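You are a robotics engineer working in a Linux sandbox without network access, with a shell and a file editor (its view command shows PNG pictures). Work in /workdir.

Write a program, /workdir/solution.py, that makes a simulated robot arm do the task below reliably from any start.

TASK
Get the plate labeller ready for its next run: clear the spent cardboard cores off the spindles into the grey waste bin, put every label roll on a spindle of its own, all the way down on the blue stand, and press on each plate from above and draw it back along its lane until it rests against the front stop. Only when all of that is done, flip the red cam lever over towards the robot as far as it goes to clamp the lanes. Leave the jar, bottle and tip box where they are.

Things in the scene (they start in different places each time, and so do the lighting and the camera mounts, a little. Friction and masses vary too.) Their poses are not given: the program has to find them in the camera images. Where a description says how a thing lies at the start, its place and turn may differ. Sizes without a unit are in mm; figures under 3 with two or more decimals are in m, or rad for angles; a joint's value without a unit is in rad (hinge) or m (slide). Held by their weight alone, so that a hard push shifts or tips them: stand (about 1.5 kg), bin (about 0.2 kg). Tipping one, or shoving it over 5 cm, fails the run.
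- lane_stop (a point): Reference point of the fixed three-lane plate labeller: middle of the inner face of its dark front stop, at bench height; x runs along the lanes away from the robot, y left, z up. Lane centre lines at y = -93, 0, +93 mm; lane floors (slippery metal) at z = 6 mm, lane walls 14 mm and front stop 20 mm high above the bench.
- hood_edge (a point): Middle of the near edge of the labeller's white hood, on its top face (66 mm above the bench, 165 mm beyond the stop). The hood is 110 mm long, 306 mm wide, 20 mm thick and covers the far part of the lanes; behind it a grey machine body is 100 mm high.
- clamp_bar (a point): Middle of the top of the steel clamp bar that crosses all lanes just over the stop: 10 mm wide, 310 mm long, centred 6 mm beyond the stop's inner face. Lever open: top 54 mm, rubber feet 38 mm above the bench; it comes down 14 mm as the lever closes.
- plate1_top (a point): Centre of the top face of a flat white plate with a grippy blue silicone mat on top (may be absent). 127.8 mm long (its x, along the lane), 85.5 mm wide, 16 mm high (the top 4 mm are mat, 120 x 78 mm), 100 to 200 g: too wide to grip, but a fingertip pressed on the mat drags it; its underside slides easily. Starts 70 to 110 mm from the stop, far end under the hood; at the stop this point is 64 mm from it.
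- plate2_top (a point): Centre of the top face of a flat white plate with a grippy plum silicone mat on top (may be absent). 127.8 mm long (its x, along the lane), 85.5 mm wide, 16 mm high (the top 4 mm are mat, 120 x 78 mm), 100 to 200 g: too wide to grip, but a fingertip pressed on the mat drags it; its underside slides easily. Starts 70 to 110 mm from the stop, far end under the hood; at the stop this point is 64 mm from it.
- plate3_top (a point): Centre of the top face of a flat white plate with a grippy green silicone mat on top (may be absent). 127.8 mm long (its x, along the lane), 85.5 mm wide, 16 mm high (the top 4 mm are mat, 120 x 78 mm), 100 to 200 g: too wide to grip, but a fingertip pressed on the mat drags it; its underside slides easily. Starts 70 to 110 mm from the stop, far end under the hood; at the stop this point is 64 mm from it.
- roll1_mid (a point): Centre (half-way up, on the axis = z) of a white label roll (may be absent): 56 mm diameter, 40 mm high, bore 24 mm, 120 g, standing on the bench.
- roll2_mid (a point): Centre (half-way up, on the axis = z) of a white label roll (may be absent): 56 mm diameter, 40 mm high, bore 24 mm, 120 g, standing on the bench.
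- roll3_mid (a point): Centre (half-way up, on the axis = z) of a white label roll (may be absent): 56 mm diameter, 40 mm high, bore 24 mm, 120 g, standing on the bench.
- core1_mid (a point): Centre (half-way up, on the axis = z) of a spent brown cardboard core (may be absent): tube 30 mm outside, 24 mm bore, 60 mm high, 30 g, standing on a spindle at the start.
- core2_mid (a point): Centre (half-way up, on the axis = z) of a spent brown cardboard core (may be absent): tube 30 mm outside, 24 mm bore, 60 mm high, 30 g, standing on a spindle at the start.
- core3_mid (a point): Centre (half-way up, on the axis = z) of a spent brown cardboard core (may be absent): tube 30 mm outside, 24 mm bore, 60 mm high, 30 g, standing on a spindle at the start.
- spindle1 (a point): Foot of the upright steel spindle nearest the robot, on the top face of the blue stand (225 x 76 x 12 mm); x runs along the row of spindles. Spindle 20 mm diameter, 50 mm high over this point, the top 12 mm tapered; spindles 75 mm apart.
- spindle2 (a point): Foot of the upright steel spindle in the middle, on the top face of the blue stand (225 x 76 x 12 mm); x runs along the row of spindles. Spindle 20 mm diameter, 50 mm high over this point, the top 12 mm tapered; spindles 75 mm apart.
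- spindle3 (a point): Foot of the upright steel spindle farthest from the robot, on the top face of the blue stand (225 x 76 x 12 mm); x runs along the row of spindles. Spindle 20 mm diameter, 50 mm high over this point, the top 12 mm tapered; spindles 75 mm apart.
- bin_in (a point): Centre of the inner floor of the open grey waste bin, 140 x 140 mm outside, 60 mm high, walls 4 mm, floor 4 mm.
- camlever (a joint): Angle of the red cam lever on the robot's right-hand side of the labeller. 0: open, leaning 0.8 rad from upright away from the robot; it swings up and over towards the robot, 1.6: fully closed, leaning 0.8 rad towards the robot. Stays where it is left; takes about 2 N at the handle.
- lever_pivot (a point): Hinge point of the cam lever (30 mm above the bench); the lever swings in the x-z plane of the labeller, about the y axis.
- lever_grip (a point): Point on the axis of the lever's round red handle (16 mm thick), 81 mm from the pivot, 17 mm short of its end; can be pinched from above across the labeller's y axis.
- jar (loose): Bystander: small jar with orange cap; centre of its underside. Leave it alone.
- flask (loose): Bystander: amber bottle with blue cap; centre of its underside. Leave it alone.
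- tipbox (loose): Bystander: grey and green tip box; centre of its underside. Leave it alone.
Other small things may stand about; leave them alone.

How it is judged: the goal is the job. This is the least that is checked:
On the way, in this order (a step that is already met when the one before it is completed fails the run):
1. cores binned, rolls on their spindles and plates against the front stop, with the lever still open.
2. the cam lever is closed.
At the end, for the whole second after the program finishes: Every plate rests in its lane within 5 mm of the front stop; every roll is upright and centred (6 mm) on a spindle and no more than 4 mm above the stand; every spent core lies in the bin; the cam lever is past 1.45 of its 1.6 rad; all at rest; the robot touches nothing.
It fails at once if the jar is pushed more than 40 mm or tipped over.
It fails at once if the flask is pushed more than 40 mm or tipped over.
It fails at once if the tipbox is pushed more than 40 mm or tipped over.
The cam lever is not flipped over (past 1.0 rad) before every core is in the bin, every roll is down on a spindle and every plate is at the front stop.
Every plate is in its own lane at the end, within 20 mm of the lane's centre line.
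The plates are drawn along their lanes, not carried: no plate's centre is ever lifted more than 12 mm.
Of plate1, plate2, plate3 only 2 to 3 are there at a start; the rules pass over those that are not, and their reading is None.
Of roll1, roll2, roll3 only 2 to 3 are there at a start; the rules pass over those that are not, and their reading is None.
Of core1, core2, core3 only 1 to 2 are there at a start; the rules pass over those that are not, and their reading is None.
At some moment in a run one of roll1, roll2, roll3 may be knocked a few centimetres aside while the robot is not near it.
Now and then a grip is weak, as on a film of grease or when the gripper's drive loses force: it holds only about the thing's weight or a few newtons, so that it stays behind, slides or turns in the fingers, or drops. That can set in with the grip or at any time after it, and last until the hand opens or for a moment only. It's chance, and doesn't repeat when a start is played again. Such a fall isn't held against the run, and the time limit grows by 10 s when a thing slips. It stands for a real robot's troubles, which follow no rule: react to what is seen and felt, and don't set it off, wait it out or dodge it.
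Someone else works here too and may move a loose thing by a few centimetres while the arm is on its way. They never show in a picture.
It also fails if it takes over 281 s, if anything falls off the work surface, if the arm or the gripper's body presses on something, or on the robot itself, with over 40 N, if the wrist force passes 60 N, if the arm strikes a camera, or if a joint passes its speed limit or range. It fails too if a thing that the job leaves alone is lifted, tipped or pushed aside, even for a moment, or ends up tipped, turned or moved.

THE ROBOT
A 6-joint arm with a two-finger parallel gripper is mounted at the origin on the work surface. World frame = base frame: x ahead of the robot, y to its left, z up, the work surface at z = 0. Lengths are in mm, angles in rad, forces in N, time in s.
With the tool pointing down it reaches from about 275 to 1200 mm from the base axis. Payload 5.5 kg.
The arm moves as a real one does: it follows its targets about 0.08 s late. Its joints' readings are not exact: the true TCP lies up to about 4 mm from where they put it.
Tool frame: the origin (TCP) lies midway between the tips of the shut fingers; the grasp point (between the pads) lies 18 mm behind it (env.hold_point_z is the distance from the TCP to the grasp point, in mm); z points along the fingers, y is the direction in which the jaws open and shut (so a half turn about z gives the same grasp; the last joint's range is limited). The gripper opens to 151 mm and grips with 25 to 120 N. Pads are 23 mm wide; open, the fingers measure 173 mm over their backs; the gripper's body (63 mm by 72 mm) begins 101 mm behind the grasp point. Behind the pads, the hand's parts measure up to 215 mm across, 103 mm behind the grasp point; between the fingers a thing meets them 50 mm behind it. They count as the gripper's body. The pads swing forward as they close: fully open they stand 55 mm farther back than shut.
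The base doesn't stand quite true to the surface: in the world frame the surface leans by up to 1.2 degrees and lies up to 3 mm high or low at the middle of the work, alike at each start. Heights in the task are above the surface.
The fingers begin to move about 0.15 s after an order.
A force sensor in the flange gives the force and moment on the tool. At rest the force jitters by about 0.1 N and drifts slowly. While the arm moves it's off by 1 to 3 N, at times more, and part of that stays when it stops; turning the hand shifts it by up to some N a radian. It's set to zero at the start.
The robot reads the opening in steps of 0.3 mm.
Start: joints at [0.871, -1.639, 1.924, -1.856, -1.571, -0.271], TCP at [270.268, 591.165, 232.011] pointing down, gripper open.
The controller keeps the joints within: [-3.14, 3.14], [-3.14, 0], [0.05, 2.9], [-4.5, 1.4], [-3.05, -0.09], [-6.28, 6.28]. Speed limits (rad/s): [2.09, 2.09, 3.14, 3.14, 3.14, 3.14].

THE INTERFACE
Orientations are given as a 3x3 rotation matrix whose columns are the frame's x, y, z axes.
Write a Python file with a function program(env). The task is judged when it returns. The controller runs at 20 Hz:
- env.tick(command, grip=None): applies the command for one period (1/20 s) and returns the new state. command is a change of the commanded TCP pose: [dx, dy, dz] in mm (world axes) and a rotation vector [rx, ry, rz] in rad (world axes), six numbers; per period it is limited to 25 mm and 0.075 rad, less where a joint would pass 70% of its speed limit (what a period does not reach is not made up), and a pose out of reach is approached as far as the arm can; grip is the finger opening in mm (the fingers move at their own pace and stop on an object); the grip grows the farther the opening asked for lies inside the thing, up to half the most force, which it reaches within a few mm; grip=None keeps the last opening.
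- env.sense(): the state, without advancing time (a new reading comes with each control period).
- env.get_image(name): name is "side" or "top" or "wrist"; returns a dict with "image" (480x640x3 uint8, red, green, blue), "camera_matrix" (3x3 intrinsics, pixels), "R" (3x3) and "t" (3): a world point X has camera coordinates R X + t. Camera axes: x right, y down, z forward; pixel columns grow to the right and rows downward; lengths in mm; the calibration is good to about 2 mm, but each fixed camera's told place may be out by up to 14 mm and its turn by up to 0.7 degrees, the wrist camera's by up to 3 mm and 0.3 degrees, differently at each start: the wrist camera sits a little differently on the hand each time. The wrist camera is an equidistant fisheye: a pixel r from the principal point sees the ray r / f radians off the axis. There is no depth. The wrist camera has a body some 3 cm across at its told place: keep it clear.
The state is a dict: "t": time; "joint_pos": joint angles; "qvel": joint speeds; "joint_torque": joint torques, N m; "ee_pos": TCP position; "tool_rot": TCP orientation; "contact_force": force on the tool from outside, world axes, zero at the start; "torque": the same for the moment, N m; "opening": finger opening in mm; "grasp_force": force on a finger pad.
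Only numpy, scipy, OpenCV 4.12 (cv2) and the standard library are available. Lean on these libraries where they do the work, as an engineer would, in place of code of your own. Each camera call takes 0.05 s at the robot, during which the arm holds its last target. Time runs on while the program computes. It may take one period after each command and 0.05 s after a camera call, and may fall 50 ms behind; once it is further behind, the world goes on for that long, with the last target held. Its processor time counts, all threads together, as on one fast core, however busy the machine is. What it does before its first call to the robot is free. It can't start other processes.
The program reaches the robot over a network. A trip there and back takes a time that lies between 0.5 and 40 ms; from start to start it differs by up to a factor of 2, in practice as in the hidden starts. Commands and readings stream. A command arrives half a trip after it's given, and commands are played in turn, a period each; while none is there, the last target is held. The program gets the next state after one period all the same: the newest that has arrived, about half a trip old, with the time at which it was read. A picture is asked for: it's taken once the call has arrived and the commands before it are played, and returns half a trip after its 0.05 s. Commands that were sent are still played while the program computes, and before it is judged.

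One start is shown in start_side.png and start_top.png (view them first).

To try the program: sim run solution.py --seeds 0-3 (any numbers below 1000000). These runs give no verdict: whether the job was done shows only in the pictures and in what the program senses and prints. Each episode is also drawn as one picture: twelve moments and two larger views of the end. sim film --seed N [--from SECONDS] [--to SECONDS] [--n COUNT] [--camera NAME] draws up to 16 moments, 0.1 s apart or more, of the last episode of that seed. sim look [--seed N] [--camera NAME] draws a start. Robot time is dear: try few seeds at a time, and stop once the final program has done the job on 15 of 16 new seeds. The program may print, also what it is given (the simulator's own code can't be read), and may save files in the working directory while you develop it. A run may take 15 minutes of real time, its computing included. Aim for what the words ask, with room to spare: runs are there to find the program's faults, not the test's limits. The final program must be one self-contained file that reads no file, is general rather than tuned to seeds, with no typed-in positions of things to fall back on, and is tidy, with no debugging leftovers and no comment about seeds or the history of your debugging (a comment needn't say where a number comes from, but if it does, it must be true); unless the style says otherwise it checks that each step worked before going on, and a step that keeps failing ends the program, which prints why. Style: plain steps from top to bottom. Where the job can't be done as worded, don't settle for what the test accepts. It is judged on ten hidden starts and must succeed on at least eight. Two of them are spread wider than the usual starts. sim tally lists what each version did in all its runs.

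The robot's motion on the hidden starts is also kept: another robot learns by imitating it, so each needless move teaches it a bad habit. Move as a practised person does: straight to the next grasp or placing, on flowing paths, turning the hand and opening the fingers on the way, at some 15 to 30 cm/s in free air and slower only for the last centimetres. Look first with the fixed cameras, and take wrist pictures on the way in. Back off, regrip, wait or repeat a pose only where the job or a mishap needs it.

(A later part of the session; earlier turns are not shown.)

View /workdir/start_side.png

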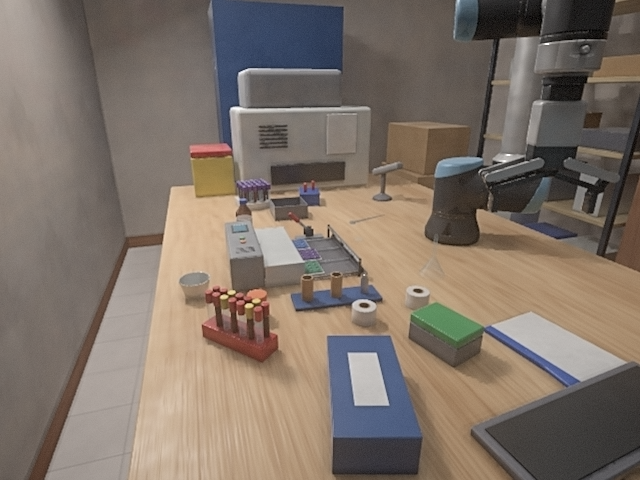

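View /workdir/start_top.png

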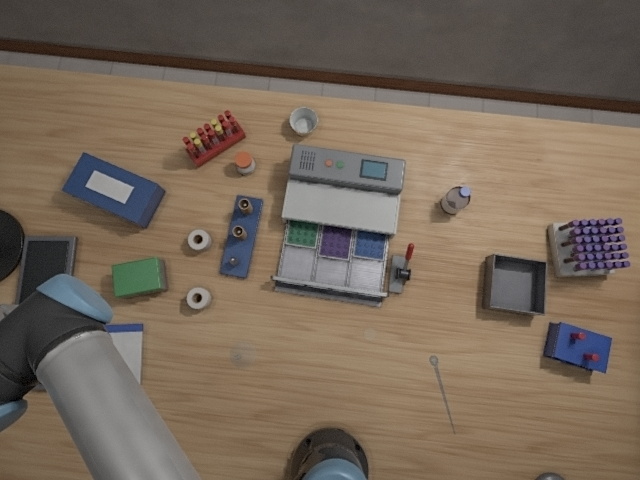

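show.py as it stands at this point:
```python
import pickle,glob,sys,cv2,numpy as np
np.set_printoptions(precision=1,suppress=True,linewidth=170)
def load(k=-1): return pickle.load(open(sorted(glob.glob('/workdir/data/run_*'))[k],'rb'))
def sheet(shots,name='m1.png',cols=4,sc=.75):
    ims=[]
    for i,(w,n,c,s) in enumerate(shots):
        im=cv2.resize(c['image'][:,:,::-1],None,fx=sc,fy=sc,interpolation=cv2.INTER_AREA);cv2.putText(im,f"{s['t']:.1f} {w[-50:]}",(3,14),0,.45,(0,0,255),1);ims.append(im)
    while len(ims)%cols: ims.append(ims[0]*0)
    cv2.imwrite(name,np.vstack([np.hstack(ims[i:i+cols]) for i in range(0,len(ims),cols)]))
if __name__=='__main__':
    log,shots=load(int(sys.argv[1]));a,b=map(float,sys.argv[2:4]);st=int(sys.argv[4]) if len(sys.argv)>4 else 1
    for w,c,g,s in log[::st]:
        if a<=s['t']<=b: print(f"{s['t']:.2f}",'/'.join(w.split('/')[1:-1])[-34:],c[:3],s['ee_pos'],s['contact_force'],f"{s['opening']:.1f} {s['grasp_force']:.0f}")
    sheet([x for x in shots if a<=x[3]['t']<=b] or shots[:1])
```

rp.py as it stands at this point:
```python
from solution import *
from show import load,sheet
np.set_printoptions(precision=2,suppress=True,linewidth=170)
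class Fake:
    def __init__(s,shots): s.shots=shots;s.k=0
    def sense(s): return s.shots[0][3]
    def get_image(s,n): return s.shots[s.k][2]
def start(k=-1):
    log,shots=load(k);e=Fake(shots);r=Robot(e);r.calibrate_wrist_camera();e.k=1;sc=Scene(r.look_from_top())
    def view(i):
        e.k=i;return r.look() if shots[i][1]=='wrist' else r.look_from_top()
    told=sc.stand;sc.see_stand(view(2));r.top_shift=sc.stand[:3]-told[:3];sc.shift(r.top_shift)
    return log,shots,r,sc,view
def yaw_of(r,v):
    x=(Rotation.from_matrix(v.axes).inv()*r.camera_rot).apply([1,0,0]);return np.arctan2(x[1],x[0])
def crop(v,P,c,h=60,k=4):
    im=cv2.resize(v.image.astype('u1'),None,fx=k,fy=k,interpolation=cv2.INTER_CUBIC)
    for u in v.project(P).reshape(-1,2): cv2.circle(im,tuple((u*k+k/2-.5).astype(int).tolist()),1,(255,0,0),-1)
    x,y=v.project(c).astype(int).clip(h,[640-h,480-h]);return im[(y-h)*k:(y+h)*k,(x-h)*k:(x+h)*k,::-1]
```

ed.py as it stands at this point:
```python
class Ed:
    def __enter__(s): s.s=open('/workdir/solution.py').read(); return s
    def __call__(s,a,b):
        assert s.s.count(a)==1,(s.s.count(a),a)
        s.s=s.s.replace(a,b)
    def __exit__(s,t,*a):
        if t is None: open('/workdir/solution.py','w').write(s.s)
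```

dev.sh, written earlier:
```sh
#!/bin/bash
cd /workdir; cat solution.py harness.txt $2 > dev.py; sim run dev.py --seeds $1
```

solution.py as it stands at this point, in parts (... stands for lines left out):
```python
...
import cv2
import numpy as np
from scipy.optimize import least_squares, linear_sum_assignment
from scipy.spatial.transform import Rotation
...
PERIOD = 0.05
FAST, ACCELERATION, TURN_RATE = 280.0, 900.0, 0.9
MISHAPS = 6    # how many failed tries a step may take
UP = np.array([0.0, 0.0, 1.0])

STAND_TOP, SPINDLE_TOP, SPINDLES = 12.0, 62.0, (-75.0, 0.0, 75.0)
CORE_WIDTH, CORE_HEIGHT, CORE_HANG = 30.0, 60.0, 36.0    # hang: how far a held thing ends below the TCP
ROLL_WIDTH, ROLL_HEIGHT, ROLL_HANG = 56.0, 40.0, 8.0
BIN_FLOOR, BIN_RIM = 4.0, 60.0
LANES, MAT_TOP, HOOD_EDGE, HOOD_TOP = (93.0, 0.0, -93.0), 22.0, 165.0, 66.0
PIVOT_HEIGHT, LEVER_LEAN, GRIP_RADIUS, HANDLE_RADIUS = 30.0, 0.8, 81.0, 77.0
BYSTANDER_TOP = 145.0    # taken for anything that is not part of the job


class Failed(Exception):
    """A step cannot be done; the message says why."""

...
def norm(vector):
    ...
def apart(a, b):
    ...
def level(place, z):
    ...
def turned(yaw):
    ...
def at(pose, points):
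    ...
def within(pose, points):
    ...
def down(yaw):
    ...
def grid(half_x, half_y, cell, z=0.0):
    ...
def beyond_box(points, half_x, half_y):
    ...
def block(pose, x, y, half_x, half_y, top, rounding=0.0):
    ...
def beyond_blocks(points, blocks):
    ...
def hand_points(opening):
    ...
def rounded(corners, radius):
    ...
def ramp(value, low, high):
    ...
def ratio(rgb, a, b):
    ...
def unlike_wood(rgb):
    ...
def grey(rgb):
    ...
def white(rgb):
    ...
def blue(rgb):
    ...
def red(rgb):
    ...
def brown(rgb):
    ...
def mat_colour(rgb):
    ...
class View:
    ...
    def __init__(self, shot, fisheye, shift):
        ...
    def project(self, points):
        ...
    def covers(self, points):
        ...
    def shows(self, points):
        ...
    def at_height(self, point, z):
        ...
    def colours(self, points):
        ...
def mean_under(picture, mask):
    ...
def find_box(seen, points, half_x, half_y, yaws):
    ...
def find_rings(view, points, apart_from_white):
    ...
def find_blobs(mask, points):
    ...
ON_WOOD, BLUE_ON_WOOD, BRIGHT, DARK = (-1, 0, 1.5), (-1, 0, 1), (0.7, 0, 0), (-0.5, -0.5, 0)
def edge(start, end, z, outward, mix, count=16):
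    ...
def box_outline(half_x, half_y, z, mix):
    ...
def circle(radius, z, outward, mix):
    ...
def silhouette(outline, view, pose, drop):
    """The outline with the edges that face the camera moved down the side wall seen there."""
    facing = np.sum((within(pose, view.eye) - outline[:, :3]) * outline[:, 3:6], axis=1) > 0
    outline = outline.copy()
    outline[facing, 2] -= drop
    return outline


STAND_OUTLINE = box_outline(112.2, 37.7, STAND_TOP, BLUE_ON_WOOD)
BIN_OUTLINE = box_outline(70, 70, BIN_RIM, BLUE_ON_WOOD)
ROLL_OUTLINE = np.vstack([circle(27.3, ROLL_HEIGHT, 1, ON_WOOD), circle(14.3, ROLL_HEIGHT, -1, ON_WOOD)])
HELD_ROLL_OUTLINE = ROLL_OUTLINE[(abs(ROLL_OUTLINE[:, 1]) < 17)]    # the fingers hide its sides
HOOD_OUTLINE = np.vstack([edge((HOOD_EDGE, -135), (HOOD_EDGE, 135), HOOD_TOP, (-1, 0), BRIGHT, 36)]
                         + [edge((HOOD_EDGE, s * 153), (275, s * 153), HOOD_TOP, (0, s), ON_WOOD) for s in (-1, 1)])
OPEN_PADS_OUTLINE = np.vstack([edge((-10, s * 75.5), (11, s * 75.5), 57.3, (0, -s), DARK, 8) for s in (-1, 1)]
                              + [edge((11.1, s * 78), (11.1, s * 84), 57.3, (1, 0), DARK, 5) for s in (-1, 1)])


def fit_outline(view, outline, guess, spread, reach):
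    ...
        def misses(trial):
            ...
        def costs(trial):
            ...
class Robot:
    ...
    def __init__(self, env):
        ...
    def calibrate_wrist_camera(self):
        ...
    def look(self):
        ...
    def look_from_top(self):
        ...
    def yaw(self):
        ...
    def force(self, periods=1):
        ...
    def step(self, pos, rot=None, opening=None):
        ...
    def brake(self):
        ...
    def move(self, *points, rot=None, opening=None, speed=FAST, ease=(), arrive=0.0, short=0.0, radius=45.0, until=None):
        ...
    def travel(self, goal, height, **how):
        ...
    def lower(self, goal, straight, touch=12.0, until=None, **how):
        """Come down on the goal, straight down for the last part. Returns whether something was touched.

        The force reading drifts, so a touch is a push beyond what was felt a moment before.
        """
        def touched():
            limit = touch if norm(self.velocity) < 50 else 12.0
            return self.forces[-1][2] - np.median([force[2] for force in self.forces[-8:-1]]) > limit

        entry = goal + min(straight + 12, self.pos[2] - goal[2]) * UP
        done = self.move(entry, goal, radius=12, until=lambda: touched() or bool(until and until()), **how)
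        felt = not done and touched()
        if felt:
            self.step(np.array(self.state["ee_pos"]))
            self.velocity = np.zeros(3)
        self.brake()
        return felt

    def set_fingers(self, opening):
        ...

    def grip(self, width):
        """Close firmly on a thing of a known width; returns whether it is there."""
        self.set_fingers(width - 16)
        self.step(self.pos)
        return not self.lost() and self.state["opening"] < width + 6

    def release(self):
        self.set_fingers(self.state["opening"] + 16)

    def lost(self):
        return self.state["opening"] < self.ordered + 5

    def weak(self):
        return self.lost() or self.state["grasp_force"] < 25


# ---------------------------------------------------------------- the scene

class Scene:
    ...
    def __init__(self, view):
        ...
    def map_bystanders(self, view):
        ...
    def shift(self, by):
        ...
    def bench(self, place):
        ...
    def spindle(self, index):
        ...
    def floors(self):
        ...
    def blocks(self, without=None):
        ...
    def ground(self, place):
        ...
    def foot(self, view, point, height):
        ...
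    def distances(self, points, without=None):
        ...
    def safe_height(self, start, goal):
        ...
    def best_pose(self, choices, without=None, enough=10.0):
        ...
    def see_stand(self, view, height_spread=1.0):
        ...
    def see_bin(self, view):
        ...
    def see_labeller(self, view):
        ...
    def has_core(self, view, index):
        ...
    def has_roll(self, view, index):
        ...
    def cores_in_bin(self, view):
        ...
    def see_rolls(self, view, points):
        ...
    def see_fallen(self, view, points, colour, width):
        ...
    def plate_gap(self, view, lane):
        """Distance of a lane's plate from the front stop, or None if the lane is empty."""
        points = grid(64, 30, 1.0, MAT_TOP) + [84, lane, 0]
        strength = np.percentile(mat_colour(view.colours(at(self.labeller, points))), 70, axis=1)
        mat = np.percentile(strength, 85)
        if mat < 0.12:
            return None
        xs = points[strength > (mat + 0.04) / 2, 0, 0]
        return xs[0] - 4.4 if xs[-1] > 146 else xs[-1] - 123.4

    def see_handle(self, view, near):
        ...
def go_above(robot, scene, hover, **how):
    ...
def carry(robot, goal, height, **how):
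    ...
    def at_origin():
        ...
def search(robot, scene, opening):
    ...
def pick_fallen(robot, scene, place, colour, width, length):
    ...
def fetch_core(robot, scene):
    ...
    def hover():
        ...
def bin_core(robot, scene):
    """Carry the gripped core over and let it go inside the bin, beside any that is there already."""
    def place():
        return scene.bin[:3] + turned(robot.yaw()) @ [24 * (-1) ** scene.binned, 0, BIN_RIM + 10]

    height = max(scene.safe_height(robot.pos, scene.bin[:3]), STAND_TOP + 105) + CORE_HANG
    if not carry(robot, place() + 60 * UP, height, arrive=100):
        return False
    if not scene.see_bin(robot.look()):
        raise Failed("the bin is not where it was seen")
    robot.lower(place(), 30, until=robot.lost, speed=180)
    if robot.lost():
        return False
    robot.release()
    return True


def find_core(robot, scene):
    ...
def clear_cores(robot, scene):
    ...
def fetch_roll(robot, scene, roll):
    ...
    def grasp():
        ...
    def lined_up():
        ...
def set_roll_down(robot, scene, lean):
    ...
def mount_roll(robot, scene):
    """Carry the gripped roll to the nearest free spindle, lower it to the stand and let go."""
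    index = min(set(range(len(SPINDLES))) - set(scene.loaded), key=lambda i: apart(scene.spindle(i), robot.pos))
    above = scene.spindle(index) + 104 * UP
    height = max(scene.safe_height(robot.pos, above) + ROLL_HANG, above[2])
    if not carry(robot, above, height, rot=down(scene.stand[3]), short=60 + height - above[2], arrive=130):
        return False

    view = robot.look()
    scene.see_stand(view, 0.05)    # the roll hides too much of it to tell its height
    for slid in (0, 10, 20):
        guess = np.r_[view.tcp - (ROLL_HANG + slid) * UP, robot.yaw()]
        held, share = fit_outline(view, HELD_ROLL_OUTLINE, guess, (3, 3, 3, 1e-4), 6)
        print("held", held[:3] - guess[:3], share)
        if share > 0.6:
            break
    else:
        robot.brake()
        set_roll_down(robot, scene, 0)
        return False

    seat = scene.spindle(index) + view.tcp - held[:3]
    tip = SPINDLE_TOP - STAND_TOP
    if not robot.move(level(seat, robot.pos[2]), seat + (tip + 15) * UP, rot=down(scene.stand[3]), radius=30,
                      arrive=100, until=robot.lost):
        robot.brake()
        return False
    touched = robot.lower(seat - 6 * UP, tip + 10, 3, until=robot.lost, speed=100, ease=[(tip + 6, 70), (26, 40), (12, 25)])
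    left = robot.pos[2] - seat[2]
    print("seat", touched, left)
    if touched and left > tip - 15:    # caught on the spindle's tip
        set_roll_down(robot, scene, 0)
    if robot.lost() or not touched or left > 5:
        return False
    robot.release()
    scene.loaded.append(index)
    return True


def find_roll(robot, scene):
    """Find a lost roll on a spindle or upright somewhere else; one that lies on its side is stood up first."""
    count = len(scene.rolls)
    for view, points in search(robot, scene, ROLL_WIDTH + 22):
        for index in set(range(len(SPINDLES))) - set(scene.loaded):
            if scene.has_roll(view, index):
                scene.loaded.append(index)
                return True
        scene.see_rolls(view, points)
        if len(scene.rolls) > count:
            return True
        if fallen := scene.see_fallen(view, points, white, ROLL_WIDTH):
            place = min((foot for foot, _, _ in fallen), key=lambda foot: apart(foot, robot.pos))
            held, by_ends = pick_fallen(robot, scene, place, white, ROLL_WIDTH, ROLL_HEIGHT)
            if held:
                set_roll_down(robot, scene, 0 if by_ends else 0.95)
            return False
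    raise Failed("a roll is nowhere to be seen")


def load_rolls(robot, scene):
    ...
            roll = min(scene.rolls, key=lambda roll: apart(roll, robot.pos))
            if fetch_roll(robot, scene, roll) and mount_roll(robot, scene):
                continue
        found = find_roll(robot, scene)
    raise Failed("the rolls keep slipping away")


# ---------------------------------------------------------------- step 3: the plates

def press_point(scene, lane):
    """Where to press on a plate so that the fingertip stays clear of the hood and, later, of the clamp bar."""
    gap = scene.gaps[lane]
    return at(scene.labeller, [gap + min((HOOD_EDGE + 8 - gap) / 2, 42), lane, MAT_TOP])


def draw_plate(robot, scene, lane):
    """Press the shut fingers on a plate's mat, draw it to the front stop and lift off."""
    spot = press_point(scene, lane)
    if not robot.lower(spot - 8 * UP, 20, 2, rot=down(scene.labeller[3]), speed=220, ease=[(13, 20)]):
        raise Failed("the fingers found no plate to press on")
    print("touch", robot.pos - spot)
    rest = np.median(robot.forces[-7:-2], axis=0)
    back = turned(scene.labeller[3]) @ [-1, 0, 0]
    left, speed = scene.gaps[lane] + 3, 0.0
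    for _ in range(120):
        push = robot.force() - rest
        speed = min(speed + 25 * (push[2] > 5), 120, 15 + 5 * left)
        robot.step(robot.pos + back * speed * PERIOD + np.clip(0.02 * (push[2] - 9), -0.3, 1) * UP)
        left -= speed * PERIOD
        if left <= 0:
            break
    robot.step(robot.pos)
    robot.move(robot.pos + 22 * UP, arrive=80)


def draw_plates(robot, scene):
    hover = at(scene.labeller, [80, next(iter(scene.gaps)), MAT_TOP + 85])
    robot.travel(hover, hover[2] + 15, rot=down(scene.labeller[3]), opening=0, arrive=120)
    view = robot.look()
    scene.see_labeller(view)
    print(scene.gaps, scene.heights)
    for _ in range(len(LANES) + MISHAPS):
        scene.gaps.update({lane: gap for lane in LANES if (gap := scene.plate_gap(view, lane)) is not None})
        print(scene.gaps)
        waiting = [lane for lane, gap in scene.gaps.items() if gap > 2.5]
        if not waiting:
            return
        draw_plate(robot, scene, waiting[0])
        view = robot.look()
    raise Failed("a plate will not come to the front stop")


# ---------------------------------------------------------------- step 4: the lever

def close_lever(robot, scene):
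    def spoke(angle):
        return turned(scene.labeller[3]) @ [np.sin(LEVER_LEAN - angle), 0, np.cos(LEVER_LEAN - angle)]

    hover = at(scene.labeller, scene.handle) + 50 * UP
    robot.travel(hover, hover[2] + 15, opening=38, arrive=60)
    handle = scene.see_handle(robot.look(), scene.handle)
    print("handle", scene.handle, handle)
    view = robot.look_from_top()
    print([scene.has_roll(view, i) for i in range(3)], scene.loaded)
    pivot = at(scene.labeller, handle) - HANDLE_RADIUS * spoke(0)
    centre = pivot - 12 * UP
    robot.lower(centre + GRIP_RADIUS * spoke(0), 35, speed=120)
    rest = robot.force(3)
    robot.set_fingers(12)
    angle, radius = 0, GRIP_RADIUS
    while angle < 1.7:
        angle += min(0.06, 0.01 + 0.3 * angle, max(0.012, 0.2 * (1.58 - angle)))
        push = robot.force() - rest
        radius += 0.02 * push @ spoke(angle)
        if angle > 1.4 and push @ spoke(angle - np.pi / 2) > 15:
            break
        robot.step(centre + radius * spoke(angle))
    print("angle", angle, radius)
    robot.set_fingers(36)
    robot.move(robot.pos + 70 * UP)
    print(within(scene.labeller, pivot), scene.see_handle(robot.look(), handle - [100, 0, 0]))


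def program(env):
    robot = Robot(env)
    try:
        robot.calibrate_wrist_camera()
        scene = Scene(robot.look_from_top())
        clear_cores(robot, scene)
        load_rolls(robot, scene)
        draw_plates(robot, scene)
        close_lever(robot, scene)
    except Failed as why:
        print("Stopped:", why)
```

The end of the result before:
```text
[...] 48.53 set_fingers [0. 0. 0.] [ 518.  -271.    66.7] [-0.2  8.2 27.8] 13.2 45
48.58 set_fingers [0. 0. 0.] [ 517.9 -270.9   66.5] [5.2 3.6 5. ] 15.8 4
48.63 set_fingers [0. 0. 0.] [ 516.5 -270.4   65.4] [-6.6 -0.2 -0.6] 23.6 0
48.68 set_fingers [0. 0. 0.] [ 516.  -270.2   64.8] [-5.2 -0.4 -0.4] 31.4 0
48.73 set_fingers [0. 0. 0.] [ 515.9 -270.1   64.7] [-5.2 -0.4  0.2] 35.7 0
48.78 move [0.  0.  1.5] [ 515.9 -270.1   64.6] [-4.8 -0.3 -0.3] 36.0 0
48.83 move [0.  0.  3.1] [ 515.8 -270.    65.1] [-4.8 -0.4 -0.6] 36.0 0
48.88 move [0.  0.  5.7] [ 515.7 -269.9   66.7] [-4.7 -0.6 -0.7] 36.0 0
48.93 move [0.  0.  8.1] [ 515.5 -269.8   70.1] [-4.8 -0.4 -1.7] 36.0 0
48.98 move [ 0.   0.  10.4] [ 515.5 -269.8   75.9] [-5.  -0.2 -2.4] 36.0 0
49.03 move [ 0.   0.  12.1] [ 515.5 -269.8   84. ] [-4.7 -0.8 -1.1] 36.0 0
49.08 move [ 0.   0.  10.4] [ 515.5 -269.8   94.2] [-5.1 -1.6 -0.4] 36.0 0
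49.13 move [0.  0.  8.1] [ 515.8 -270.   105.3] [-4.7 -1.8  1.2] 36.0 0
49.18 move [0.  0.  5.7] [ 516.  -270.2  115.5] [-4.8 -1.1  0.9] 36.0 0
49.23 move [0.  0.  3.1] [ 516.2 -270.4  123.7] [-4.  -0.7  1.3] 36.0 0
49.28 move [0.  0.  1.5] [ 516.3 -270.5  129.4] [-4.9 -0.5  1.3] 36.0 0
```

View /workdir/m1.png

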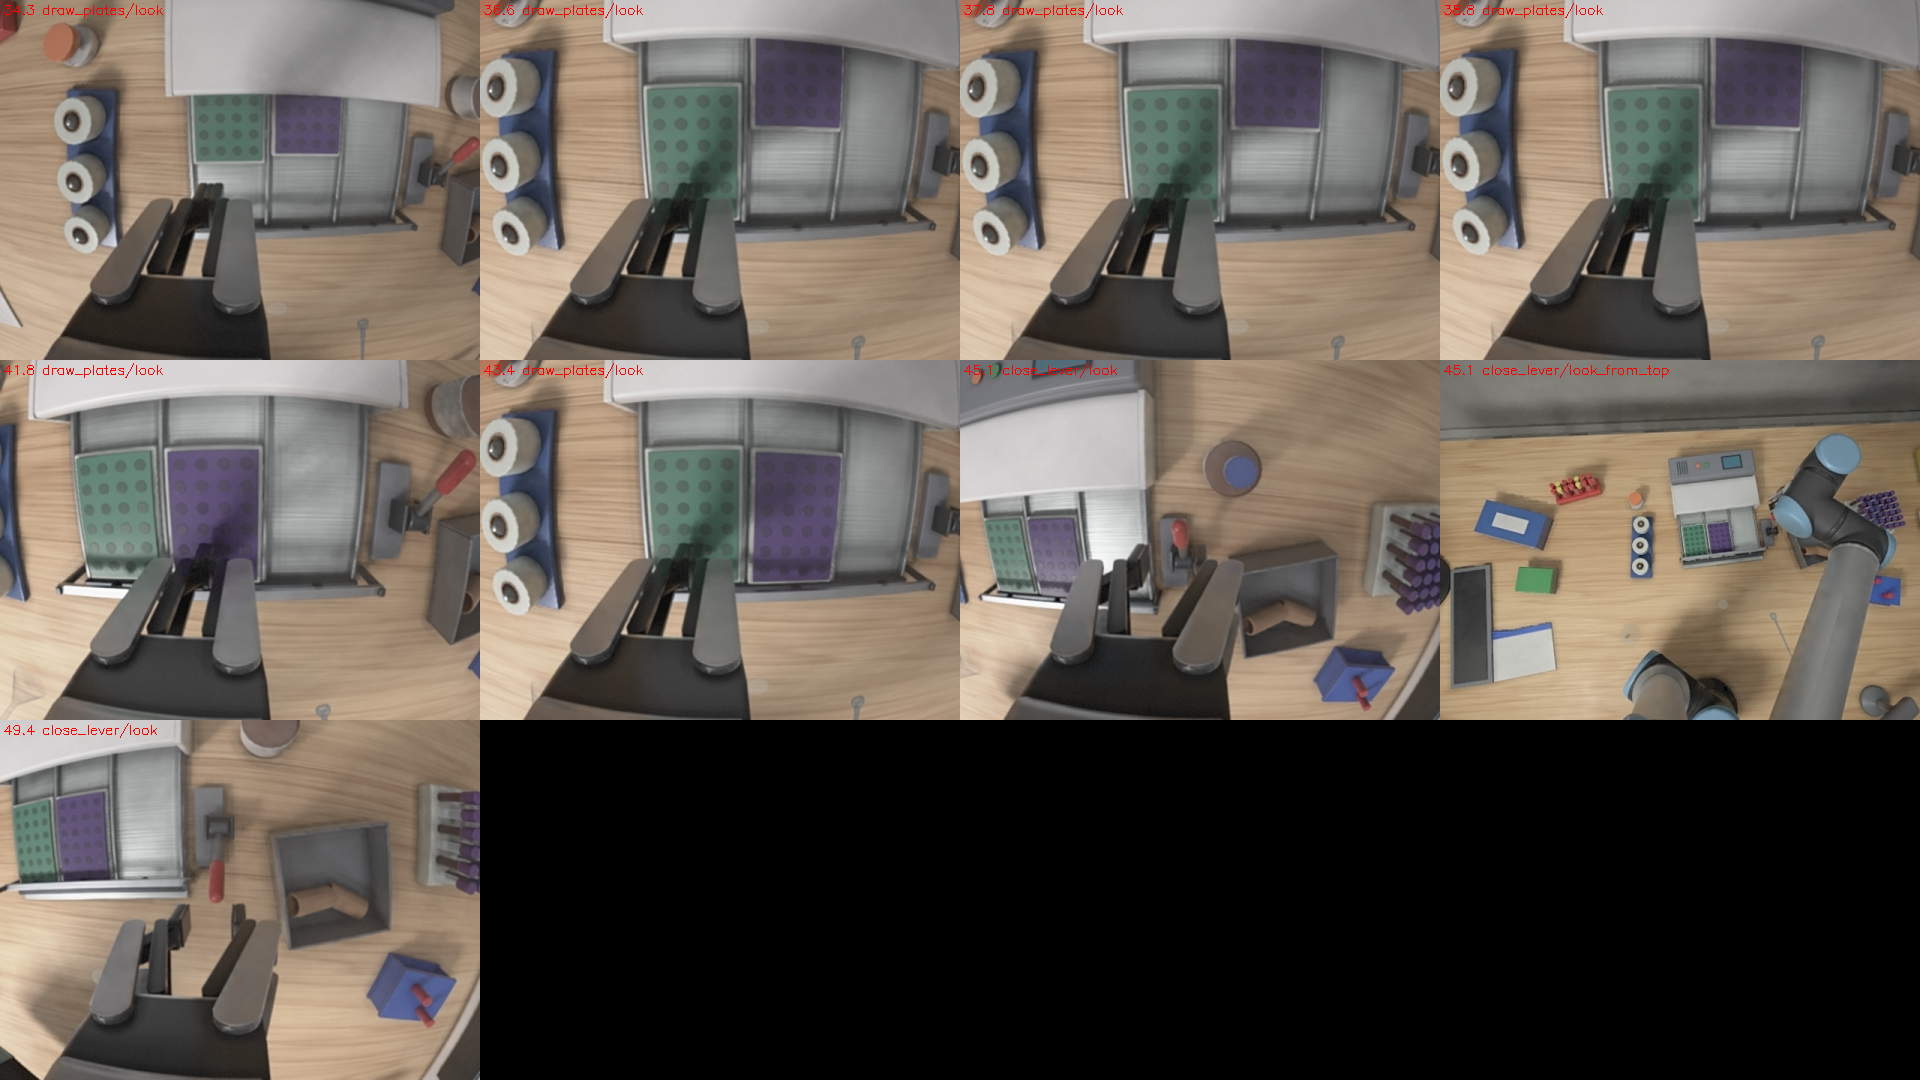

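```bash
cd /workdir; python3 show.py -1 39.8 41.9 2 | cut -c1-130; sed -i 's/edge((HOOD_EDGE, s \* 153), (275, s \* 153)/edge((HOOD_EDGE, s * 151.7), (275, s * 151.7)/' solution.py; python3 - <<'E'
from rp import *
log,shots,r,sc,view=start();ims=[]
for i,s in enumerate(shots):
    if 'bin_core' in s[0]: sc.see_bin(view(i))
i0=[i for i,s in enumerate(shots) if 'draw_plates' in s[0]][0];sc.see_labeller(view(i0));print(sc.labeller)
for i in (-3,-1):
  v=view(len(shots)+i);print(within(sc.labeller,v.eye),sc.see_handle(v,[64,-191]))
  for z in (30,84):
    P=grid(100,40,.25,z)+[64,-191,0];im=v.colours(at(sc.labeller,P))[::-1,::-1,::-1].astype('u1').copy()
    for x in range(-30,161,10): cv2.line(im,(0,int((164-x)*4)),(60,int((164-x)*4)),(255,0,0),1);cv2.putText(im,str(x),(62,int((164-x)*4)+4),0,.4,(255,0,0))
    ims.append(im)
cv2.imwrite('m1.png',np.hstack(ims))
E
```

View /workdir/m1.png

```text
39.88 draw_plate/lower/move [ 0.  0. -1.] [631.1 -68.9  21.8] [-6.  -0.8 -0.4] -0.0 0
39.98 draw_plate/lower/move [ 0.  0. -1.] [631.2 -68.9  19.4] [-6.3 -0.3  4.9] 0.0 3
40.08 draw_plate [-1.2 -0.1  0.3] [632.2 -69.2  19.4] [-2.7 -1.3  3.9] 0.0 2
40.18 draw_plate [-1.2 -0.1 -0.2] [630.  -69.1  19.6] [-4.9 -0.  -0.1] -0.0 0
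40.28 draw_plate [-1.2 -0.1 -0.2] [627.6 -69.2  19.5] [-4.3  0.2  1.5] 0.0 1
40.38 draw_plate [-1.2 -0.1 -0.1] [625.4 -69.5  19.4] [-3.7  0.3  5.3] 0.0 2
40.48 draw_plate [-3.7 -0.3 -0.1] [622.7 -69.9  19.4] [-2.5  0.   5.5] 0.0 3
40.58 draw_plate [-6.  -0.5 -0. ] [616.4 -70.5  19.4] [-1.5 -0.5  5.6] 0.0 3
40.68 draw_plate [-6.  -0.5 -0. ] [606.  -71.4  19.4] [-2.4 -0.9  7.9] 0.0 4
40.78 draw_plate [-6.  -0.5 -0. ] [594.3 -72.5  19.4] [-2.1  1.2 10. ] 0.0 5
40.88 draw_plate [-6.  -0.5  0. ] [582.4 -73.5  19.5] [-3.   0.6 10.7] 0.0 5
40.98 draw_plate [-6.  -0.5  0. ] [570.5 -74.5  19.6] [-2.4 -0.2 11.3] 0.0 5
41.08 draw_plate [-4.6 -0.4  0. ] [558.5 -75.5  19.7] [-2.3 -0.6 11. ] 0.0 5
41.18 draw_plate [-2.6 -0.2  0.1] [548.4 -76.3  19.7] [-2.4 -0.3 10.6] 0.0 5
41.28 draw_plate [-1.5 -0.1  0. ] [542.3 -76.9  19.9] [-2.1  0.2 11.1] 0.0 5
41.38 draw_plate [-0.8 -0.1  0. ] [538.7 -77.2  19.9] [-3.2 -0.6 10.8] 0.0 5
41.48 draw_plate/move [0.  0.  1.6] [536.9 -77.3  19.9] [-3.2 -0.5  9.6] 0.0 5
41.58 draw_plate/move [0.  0.  5.6] [535.4 -76.8  21.3] [-5.4 -0.9 -1.2] 0.0 0
41.68 draw_plate/move [0.  0.  5.1] [535.  -76.6  29.6] [-6.2  0.4 -1.1] 0.0 0
41.86 draw_plate/lower/move [0.  3.4 3.1] [535.5 -76.4  42.6] [-6.2 -2.1 -1.3] 0.0 0
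[498.92 -79.17  -2.25   0.08]
[ 204.46 -214.65  360.89] [ 120.17 -192.     83.65]
[  87.46 -217.91  357.12] [  17.03 -192.41   83.65]
```

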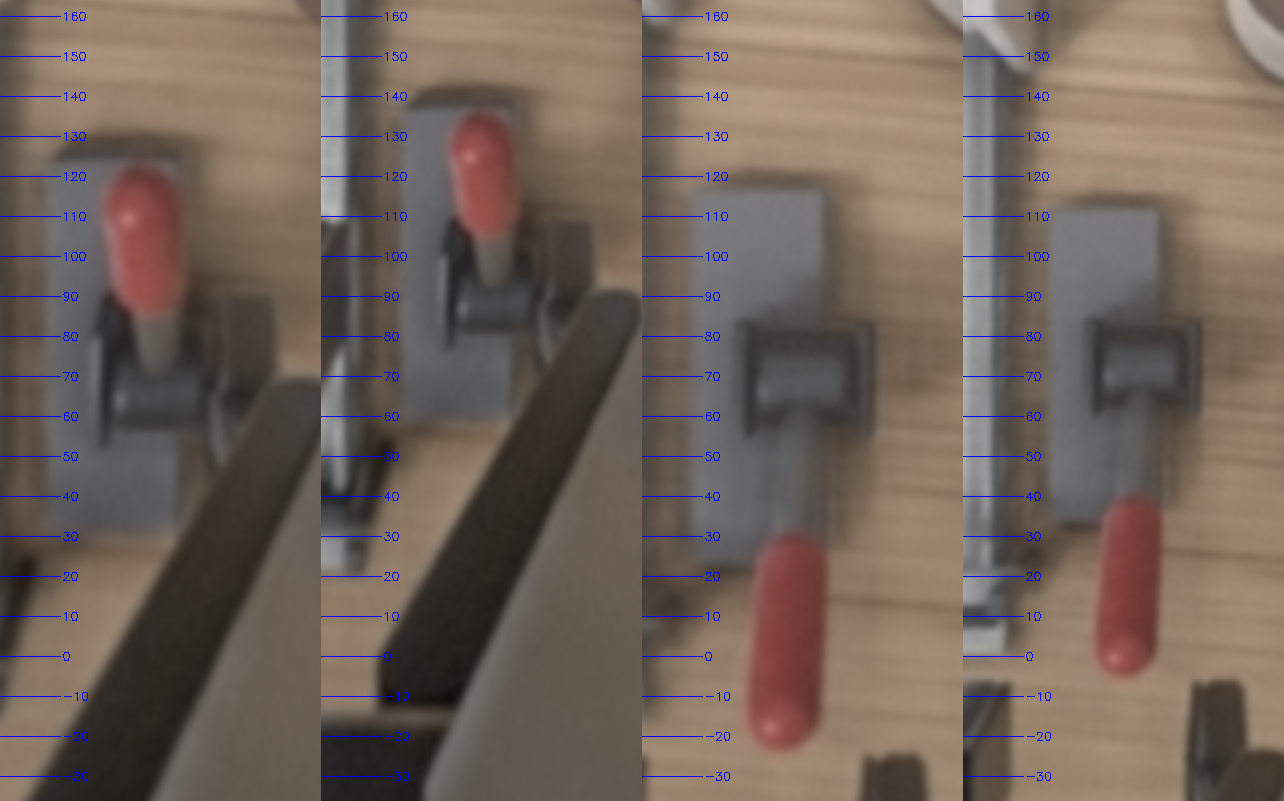

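```bash
cd /workdir; python3 - <<'E'
from ed import Ed
with Ed() as rep:
    rep('30.0, 0.8, 81.0, 77.0','30.0, 0.8, 81.0, 71.5')
    rep('''            self.step(np.array(self.state["ee_pos"]))
''','''            self.step(level(self.pos, self.state["ee_pos"][2] - 0.5))
''')
    rep('''        points = grid(64, 30, 1.0, MAT_TOP) + [84, lane, 0]
        strength = np.percentile(mat_colour(view.colours(at(self.labeller, points))), 70, axis=1)''','''        points = grid(64, 30, 0.5, MAT_TOP)[:, ::4] + [84, lane, 0]
        strength = np.percentile(mat_colour(view.colours(at(self.labeller, points))), 60, axis=1)''')
    rep('return xs[0] - 4.4 if xs[-1] > 146 else xs[-1] - 123.4','return xs[0] - 4.1 if xs[-1] > 146 else xs[-1] - 123.7')
    rep('''    robot.lower(place(), 30, until=robot.lost, speed=180)
    if robot.lost():
        return False
    robot.release()
''','''    robot.lower(place(), 30, until=robot.lost, speed=180)
    if robot.lost():
        return False
    scene.see_rolls(robot.release(), scene.area)
''')
    rep('''    robot.release()
    scene.loaded.append(index)
''','''    scene.loaded.append(index)
    view = robot.release()
    print("bin", scene.cores_in_bin(view), scene.binned)
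''')
    rep('''    def release(self):
        self.set_fingers(self.state["opening"] + 16)
''','''    def release(self):
        """Let go. Returns a top picture, taken while the fingers open."""
        self.step(self.pos, opening=self.state["opening"] + 16)
        view = self.look_from_top()
        self.set_fingers(self.ordered)
        return view
''')
    rep('tip + 10, 3, until','tip + 10, 4, until')
    a=rep.s.index('# ---------------------------------------------------------------- step 3')
    rep.s=rep.s[:a]+'''# ---------------------------------------------------------------- step 3: the plates

def draw_plate(robot, scene, lane):
    """Press the shut fingers on a plate's mat, draw it until the front stop is felt, and lift off."""
    gap = scene.gaps[lane]
    inset = min((HOOD_EDGE + 10 - gap) / 2, 42)    # keeps the fingers clear of the hood and, later, of the clamp bar
    spot = scene.bench(at(scene.labeller, [gap + inset, lane, 0])) + MAT_TOP * UP
    if not robot.lower(spot - 6 * UP, 18, 2.5, rot=down(scene.labeller[3]), speed=220, ease=[(13, 40), (9.5, 9)]):
        raise Failed("the fingers found no plate to press on")
    print("touch", robot.pos - spot)

    rest = np.median(robot.forces[-8:-3], axis=0)
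    along = turned(scene.labeller[3])[:, 0]
    speed, pulls = 0.0, []
    for _ in range(120):
        push = robot.force() - rest
        pulls.append(push @ along)
        if gap < -5 or gap < 1 and len(pulls) > 5 and pulls[-1] > np.median(pulls[-12:]) + 2.5:
            break
        speed = min(speed + 30, 140, 20 + 5 * max(gap, 0)) if push[2] > 5 else speed / 2
        robot.step(robot.pos - along * speed * PERIOD + np.clip(0.015 * (push[2] - 10), -0.2, 1) * UP)
        gap -= speed * PERIOD
    print("end", gap, np.array(pulls[-8:]))
    robot.step(robot.pos)
    robot.move(robot.pos + 20 * UP, arrive=80)


def draw_plates(robot, scene):
    hover = at(scene.labeller, [80, next(iter(scene.gaps)), MAT_TOP + 85])
    robot.travel(hover, hover[2] + 15, rot=down(scene.labeller[3]), opening=0, arrive=120)
    view = robot.look()
    scene.see_labeller(view)
    print(scene.gaps, scene.heights)
    unchecked = LANES
    for _ in range(len(LANES) + MISHAPS):
        scene.gaps.update({lane: gap for lane in unchecked if (gap := scene.plate_gap(view, lane)) is not None})
        print(scene.gaps)
        waiting = [lane for lane, gap in scene.gaps.items() if gap > 2.5]
        if not waiting:
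            return
        draw_plate(robot, scene, waiting[0])
        view, unchecked = robot.look(), waiting[:1]
    raise Failed("a plate will not come to the front stop")


# ---------------------------------------------------------------- step 4: the lever

def spoke(scene, angle):
    """Direction of the lever, from its pivot, at an angle from open."""
    return turned(scene.labeller[3]) @ [np.sin(LEVER_LEAN - angle), 0, np.cos(LEVER_LEAN - angle)]


def lever_angle(view, scene, pivot):
    """The angle at which the handle would be seen where it is."""
    handle = scene.see_handle(view, within(scene.labeller, pivot))
    if handle is None:
        raise Failed("the lever's handle is not to be seen")
    seen = view.project(at(scene.labeller, handle))
    return min(np.arange(0, 1.7, 0.01), key=lambda angle: norm(view.project(pivot + HANDLE_RADIUS * spoke(scene, angle)) - seen))


def swing_lever(robot, scene, pivot, start):
    """Pinch the handle and take it along its arc, yielding towards the pivot and sideways, until the end stop is felt."""
    centre = pivot - 12 * UP    # the handle sits that far up the pads
    robot.lower(centre + GRIP_RADIUS * spoke(scene, start), 35, speed=130)
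    robot.step(robot.pos, opening=13)
    robot.step(robot.pos)
    rest = robot.force()
    robot.set_fingers(13)

    sideways = turned(scene.labeller[3])[:, 1]
    angle, radius, pulls = start, GRIP_RADIUS, []
    while angle < 1.72:
        push = robot.force() - rest
        pulls.append(push @ spoke(scene, angle - np.pi / 2))
        if pulls[-1] > 25 or angle > 1.5 and pulls[-1] > np.median(pulls[-10:]) + 5:
            break
        angle += min(0.07, 0.015 + 0.4 * (angle - start), max(0.008, 0.25 * (1.6 - angle)))
        radius += 0.02 * push @ spoke(scene, angle)
        centre = centre + 0.01 * (push @ sideways) * sideways
        robot.step(centre + radius * spoke(scene, angle))
    print("lever", angle, radius, np.array(pulls[-8:]))
    robot.velocity = np.zeros(3)
    robot.set_fingers(34)


def check_ready(view, scene):
    """The lever may only close on a finished job: see from the top that every roll is on its spindle."""
    scene.see_rolls(view, scene.area)
    if scene.rolls or not all(scene.has_roll(view, index) for index in scene.loaded):
        raise Failed("a roll is off its spindle, so the lever stays open")


def close_lever(robot, scene):
    hover = at(scene.labeller, scene.handle) + 52 * UP
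    robot.travel(hover, hover[2] + 12, opening=36, arrive=40)
    handle = scene.see_handle(robot.look(), scene.handle)
    if handle is None:
        raise Failed("the lever's handle is not to be seen")
    check_ready(robot.look_from_top(), scene)
    pivot = at(scene.labeller, handle) - HANDLE_RADIUS * spoke(scene, 0)
    angle = 0.0
    for _ in range(MISHAPS):
        swing_lever(robot, scene, pivot, angle)
        robot.move(level(robot.pos, pivot[2] + 112))
        angle = lever_angle(robot.look(), scene, pivot)
        print("angle", angle, within(scene.labeller, pivot))
        if angle > 1.52:
            return
        robot.move(level(pivot + GRIP_RADIUS * spoke(scene, angle), robot.pos[2]))
    raise Failed("the lever will not close")


def program(env):
    robot = Robot(env)
    try:
        robot.calibrate_wrist_camera()
        scene = Scene(robot.look_from_top())
        clear_cores(robot, scene)
        load_rolls(robot, scene)
        draw_plates(robot, scene)
        close_lever(robot, scene)
        print("Done: cores binned, rolls loaded, plates at the stop, lever closed")
    except Failed as why:
        robot.brake()
        print("Stopped:", why)
'''
E
./dev.sh 2-3 | sed 's/np.float64//g'
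```

```text
seed 2: ran (53.33 s, 1.52 s of it while the program computed)
  peaks (forces smoothed over 0.04 s; joint_speed as a share of its limit): {'wrist_N': 49.14, 'joint_speed': 0.35}; upsets: ['roll1 was moved 19 mm at 2.0 s']
  printed:
    held [-0.3  0.1 -0.7] 0.717391304347826
    seat True 1.1119396682443856
    bin 1 1
    held [0.3 0.1 1.8] 0.7391304347826086
    seat True -0.778122170078408
    bin 1 1
    held [-1.2  0.4 -1. ] 0.782608695652174
    seat True -2.530835831463019
    bin 1 1
    {93.0: (85.9), 0.0: (79.9), -93.0: (93.4)} {'stand': array([498.1, 134.7,  -1.7]), 'bin': array([ 505.5, -426.7,   -4.3]), 'labeller': array([ 660.5, -119.5,   -1.2])}
    {93.0: (88.4), 0.0: (82.4), -93.0: (94.9)}
    touch [ 0.   0.  -0.9]
    end -3.5761383056640623 [2.2 2.2 2.6 2.  2.  1.7 2.3 6. ]
    {93.0: (-1.7000000000000028), 0.0: (82.4), -93.0: (94.9)}
    touch [ 0.   0.  -1.1]
    end -3.4426544189453123 [1.9 1.1 1.8 2.2 2.6 2.2 3.2 5.6]
    {93.0: (-1.7000000000000028), 0.0: (-1.2000000000000028), -93.0: (94.9)}
    touch [ 0.   0.  -1.6]
    end -3.6428802490234373 [2.8 2.6 2.9 3.3 3.3 3.2 3.  7.6]
    {93.0: (-1.7000000000000028), 0.0: (-1.2000000000000028), -93.0: (-0.7000000000000028)}
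    lever 1.556250033203125 69.40592024429728 [ 5.9  5.9  5.9  5.9  5.3  5.9  6.  22.4]
    angle 1.3 [  54.7 -189.1   30. ]
    lever 1.4549199999999998 80.93106022752539 [-0.1 -0.7  2.5 10.2 21.7 37.3]
    angle 1.31 [  54.7 -189.1   30. ]
    lever 1.4624199999999998 80.97570066677031 [-0.5 -0.3  2.6 10.8 21.8 37.1]
    angle 1.3 [  54.7 -189.1   30. ]
    lever 1.4549199999999998 80.94335269216249 [-0.9 -0.1  2.7 11.3 21.6 36.3]
    angle 1.3 [  54.7 -189.1   30. ]
    lever 1.4549199999999998 80.93625030065427 [-0.2 -0.8  2.5  9.8 21.  36.1]
    angle 1.3 [  54.7 -189.1   30. ]
    lever 1.4549199999999998 80.93878192071503 [-0.6 -0.5  2.4 10.1 21.2 37.2]
    angle 1.31 [  54.7 -189.1   30. ]
    Stopped: the lever will not close
seed 3: ran (51.56 s, 2.53 s of it while the program computed)
  peaks (forces smoothed over 0.04 s; joint_speed as a share of its limit): {'wrist_N': 43.28, 'joint_speed': 0.28}; upsets: ['roll1 was moved 25 mm at 2.3 s', 'roll3 knocked at 43.4 s']
  printed:
    Mishap at 7.0 s: looking for the thing
    held [-0.9  0.3 -2.2] 0.6956521739130435
    seat True -0.7918558904816138
    bin 2 2
    held [-0.1  0.1 -0. ] 0.7608695652173914
    seat True -0.9680160655751777
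    bin 2 2
    held [-0.3  0.3 -0.3] 0.782608695652174
    seat True -3.1161402864806718
    bin 2 2
    {93.0: (88.4), 0.0: (99.9), -93.0: (73.9)} {'stand': array([579.6, 193.1,  -1.3]), 'bin': array([ 600.7, -340.7,   -4.8]), 'labeller': array([718. , -35.4,  -2.5])}
    {93.0: (87.4), 0.0: (100.4), -93.0: (74.9)}
    touch [0.  0.  0.1]
    end -4.709622192382812 [2.2 2.5 3.1 2.7 2.6 2.5 3.3 6.5]
    {93.0: (-1.2000000000000028), 0.0: (100.4), -93.0: (74.9)}
    touch [ 0.   0.  -0.3]
    end -3.8431060791015623 [2.8 2.8 3.2 2.8 2.9 2.9 3.  6. ]
    {93.0: (-1.2000000000000028), 0.0: (-1.2000000000000028), -93.0: (74.9)}
    touch [ 0.   0.  -0.4]
    end -3.5093963623046873 [1.7 1.6 1.4 2.1 2.2 3.  3.1 6.8]
    {93.0: (-1.2000000000000028), 0.0: (-1.2000000000000028), -93.0: (-0.7000000000000028)}
    Stopped: a roll is off its spindle, so the lever stays open
seed 2 drawn, picture: /workdir/pics/film_11_2.png
seed 3 drawn, picture: /workdir/pics/film_11_3.png
2 run
```

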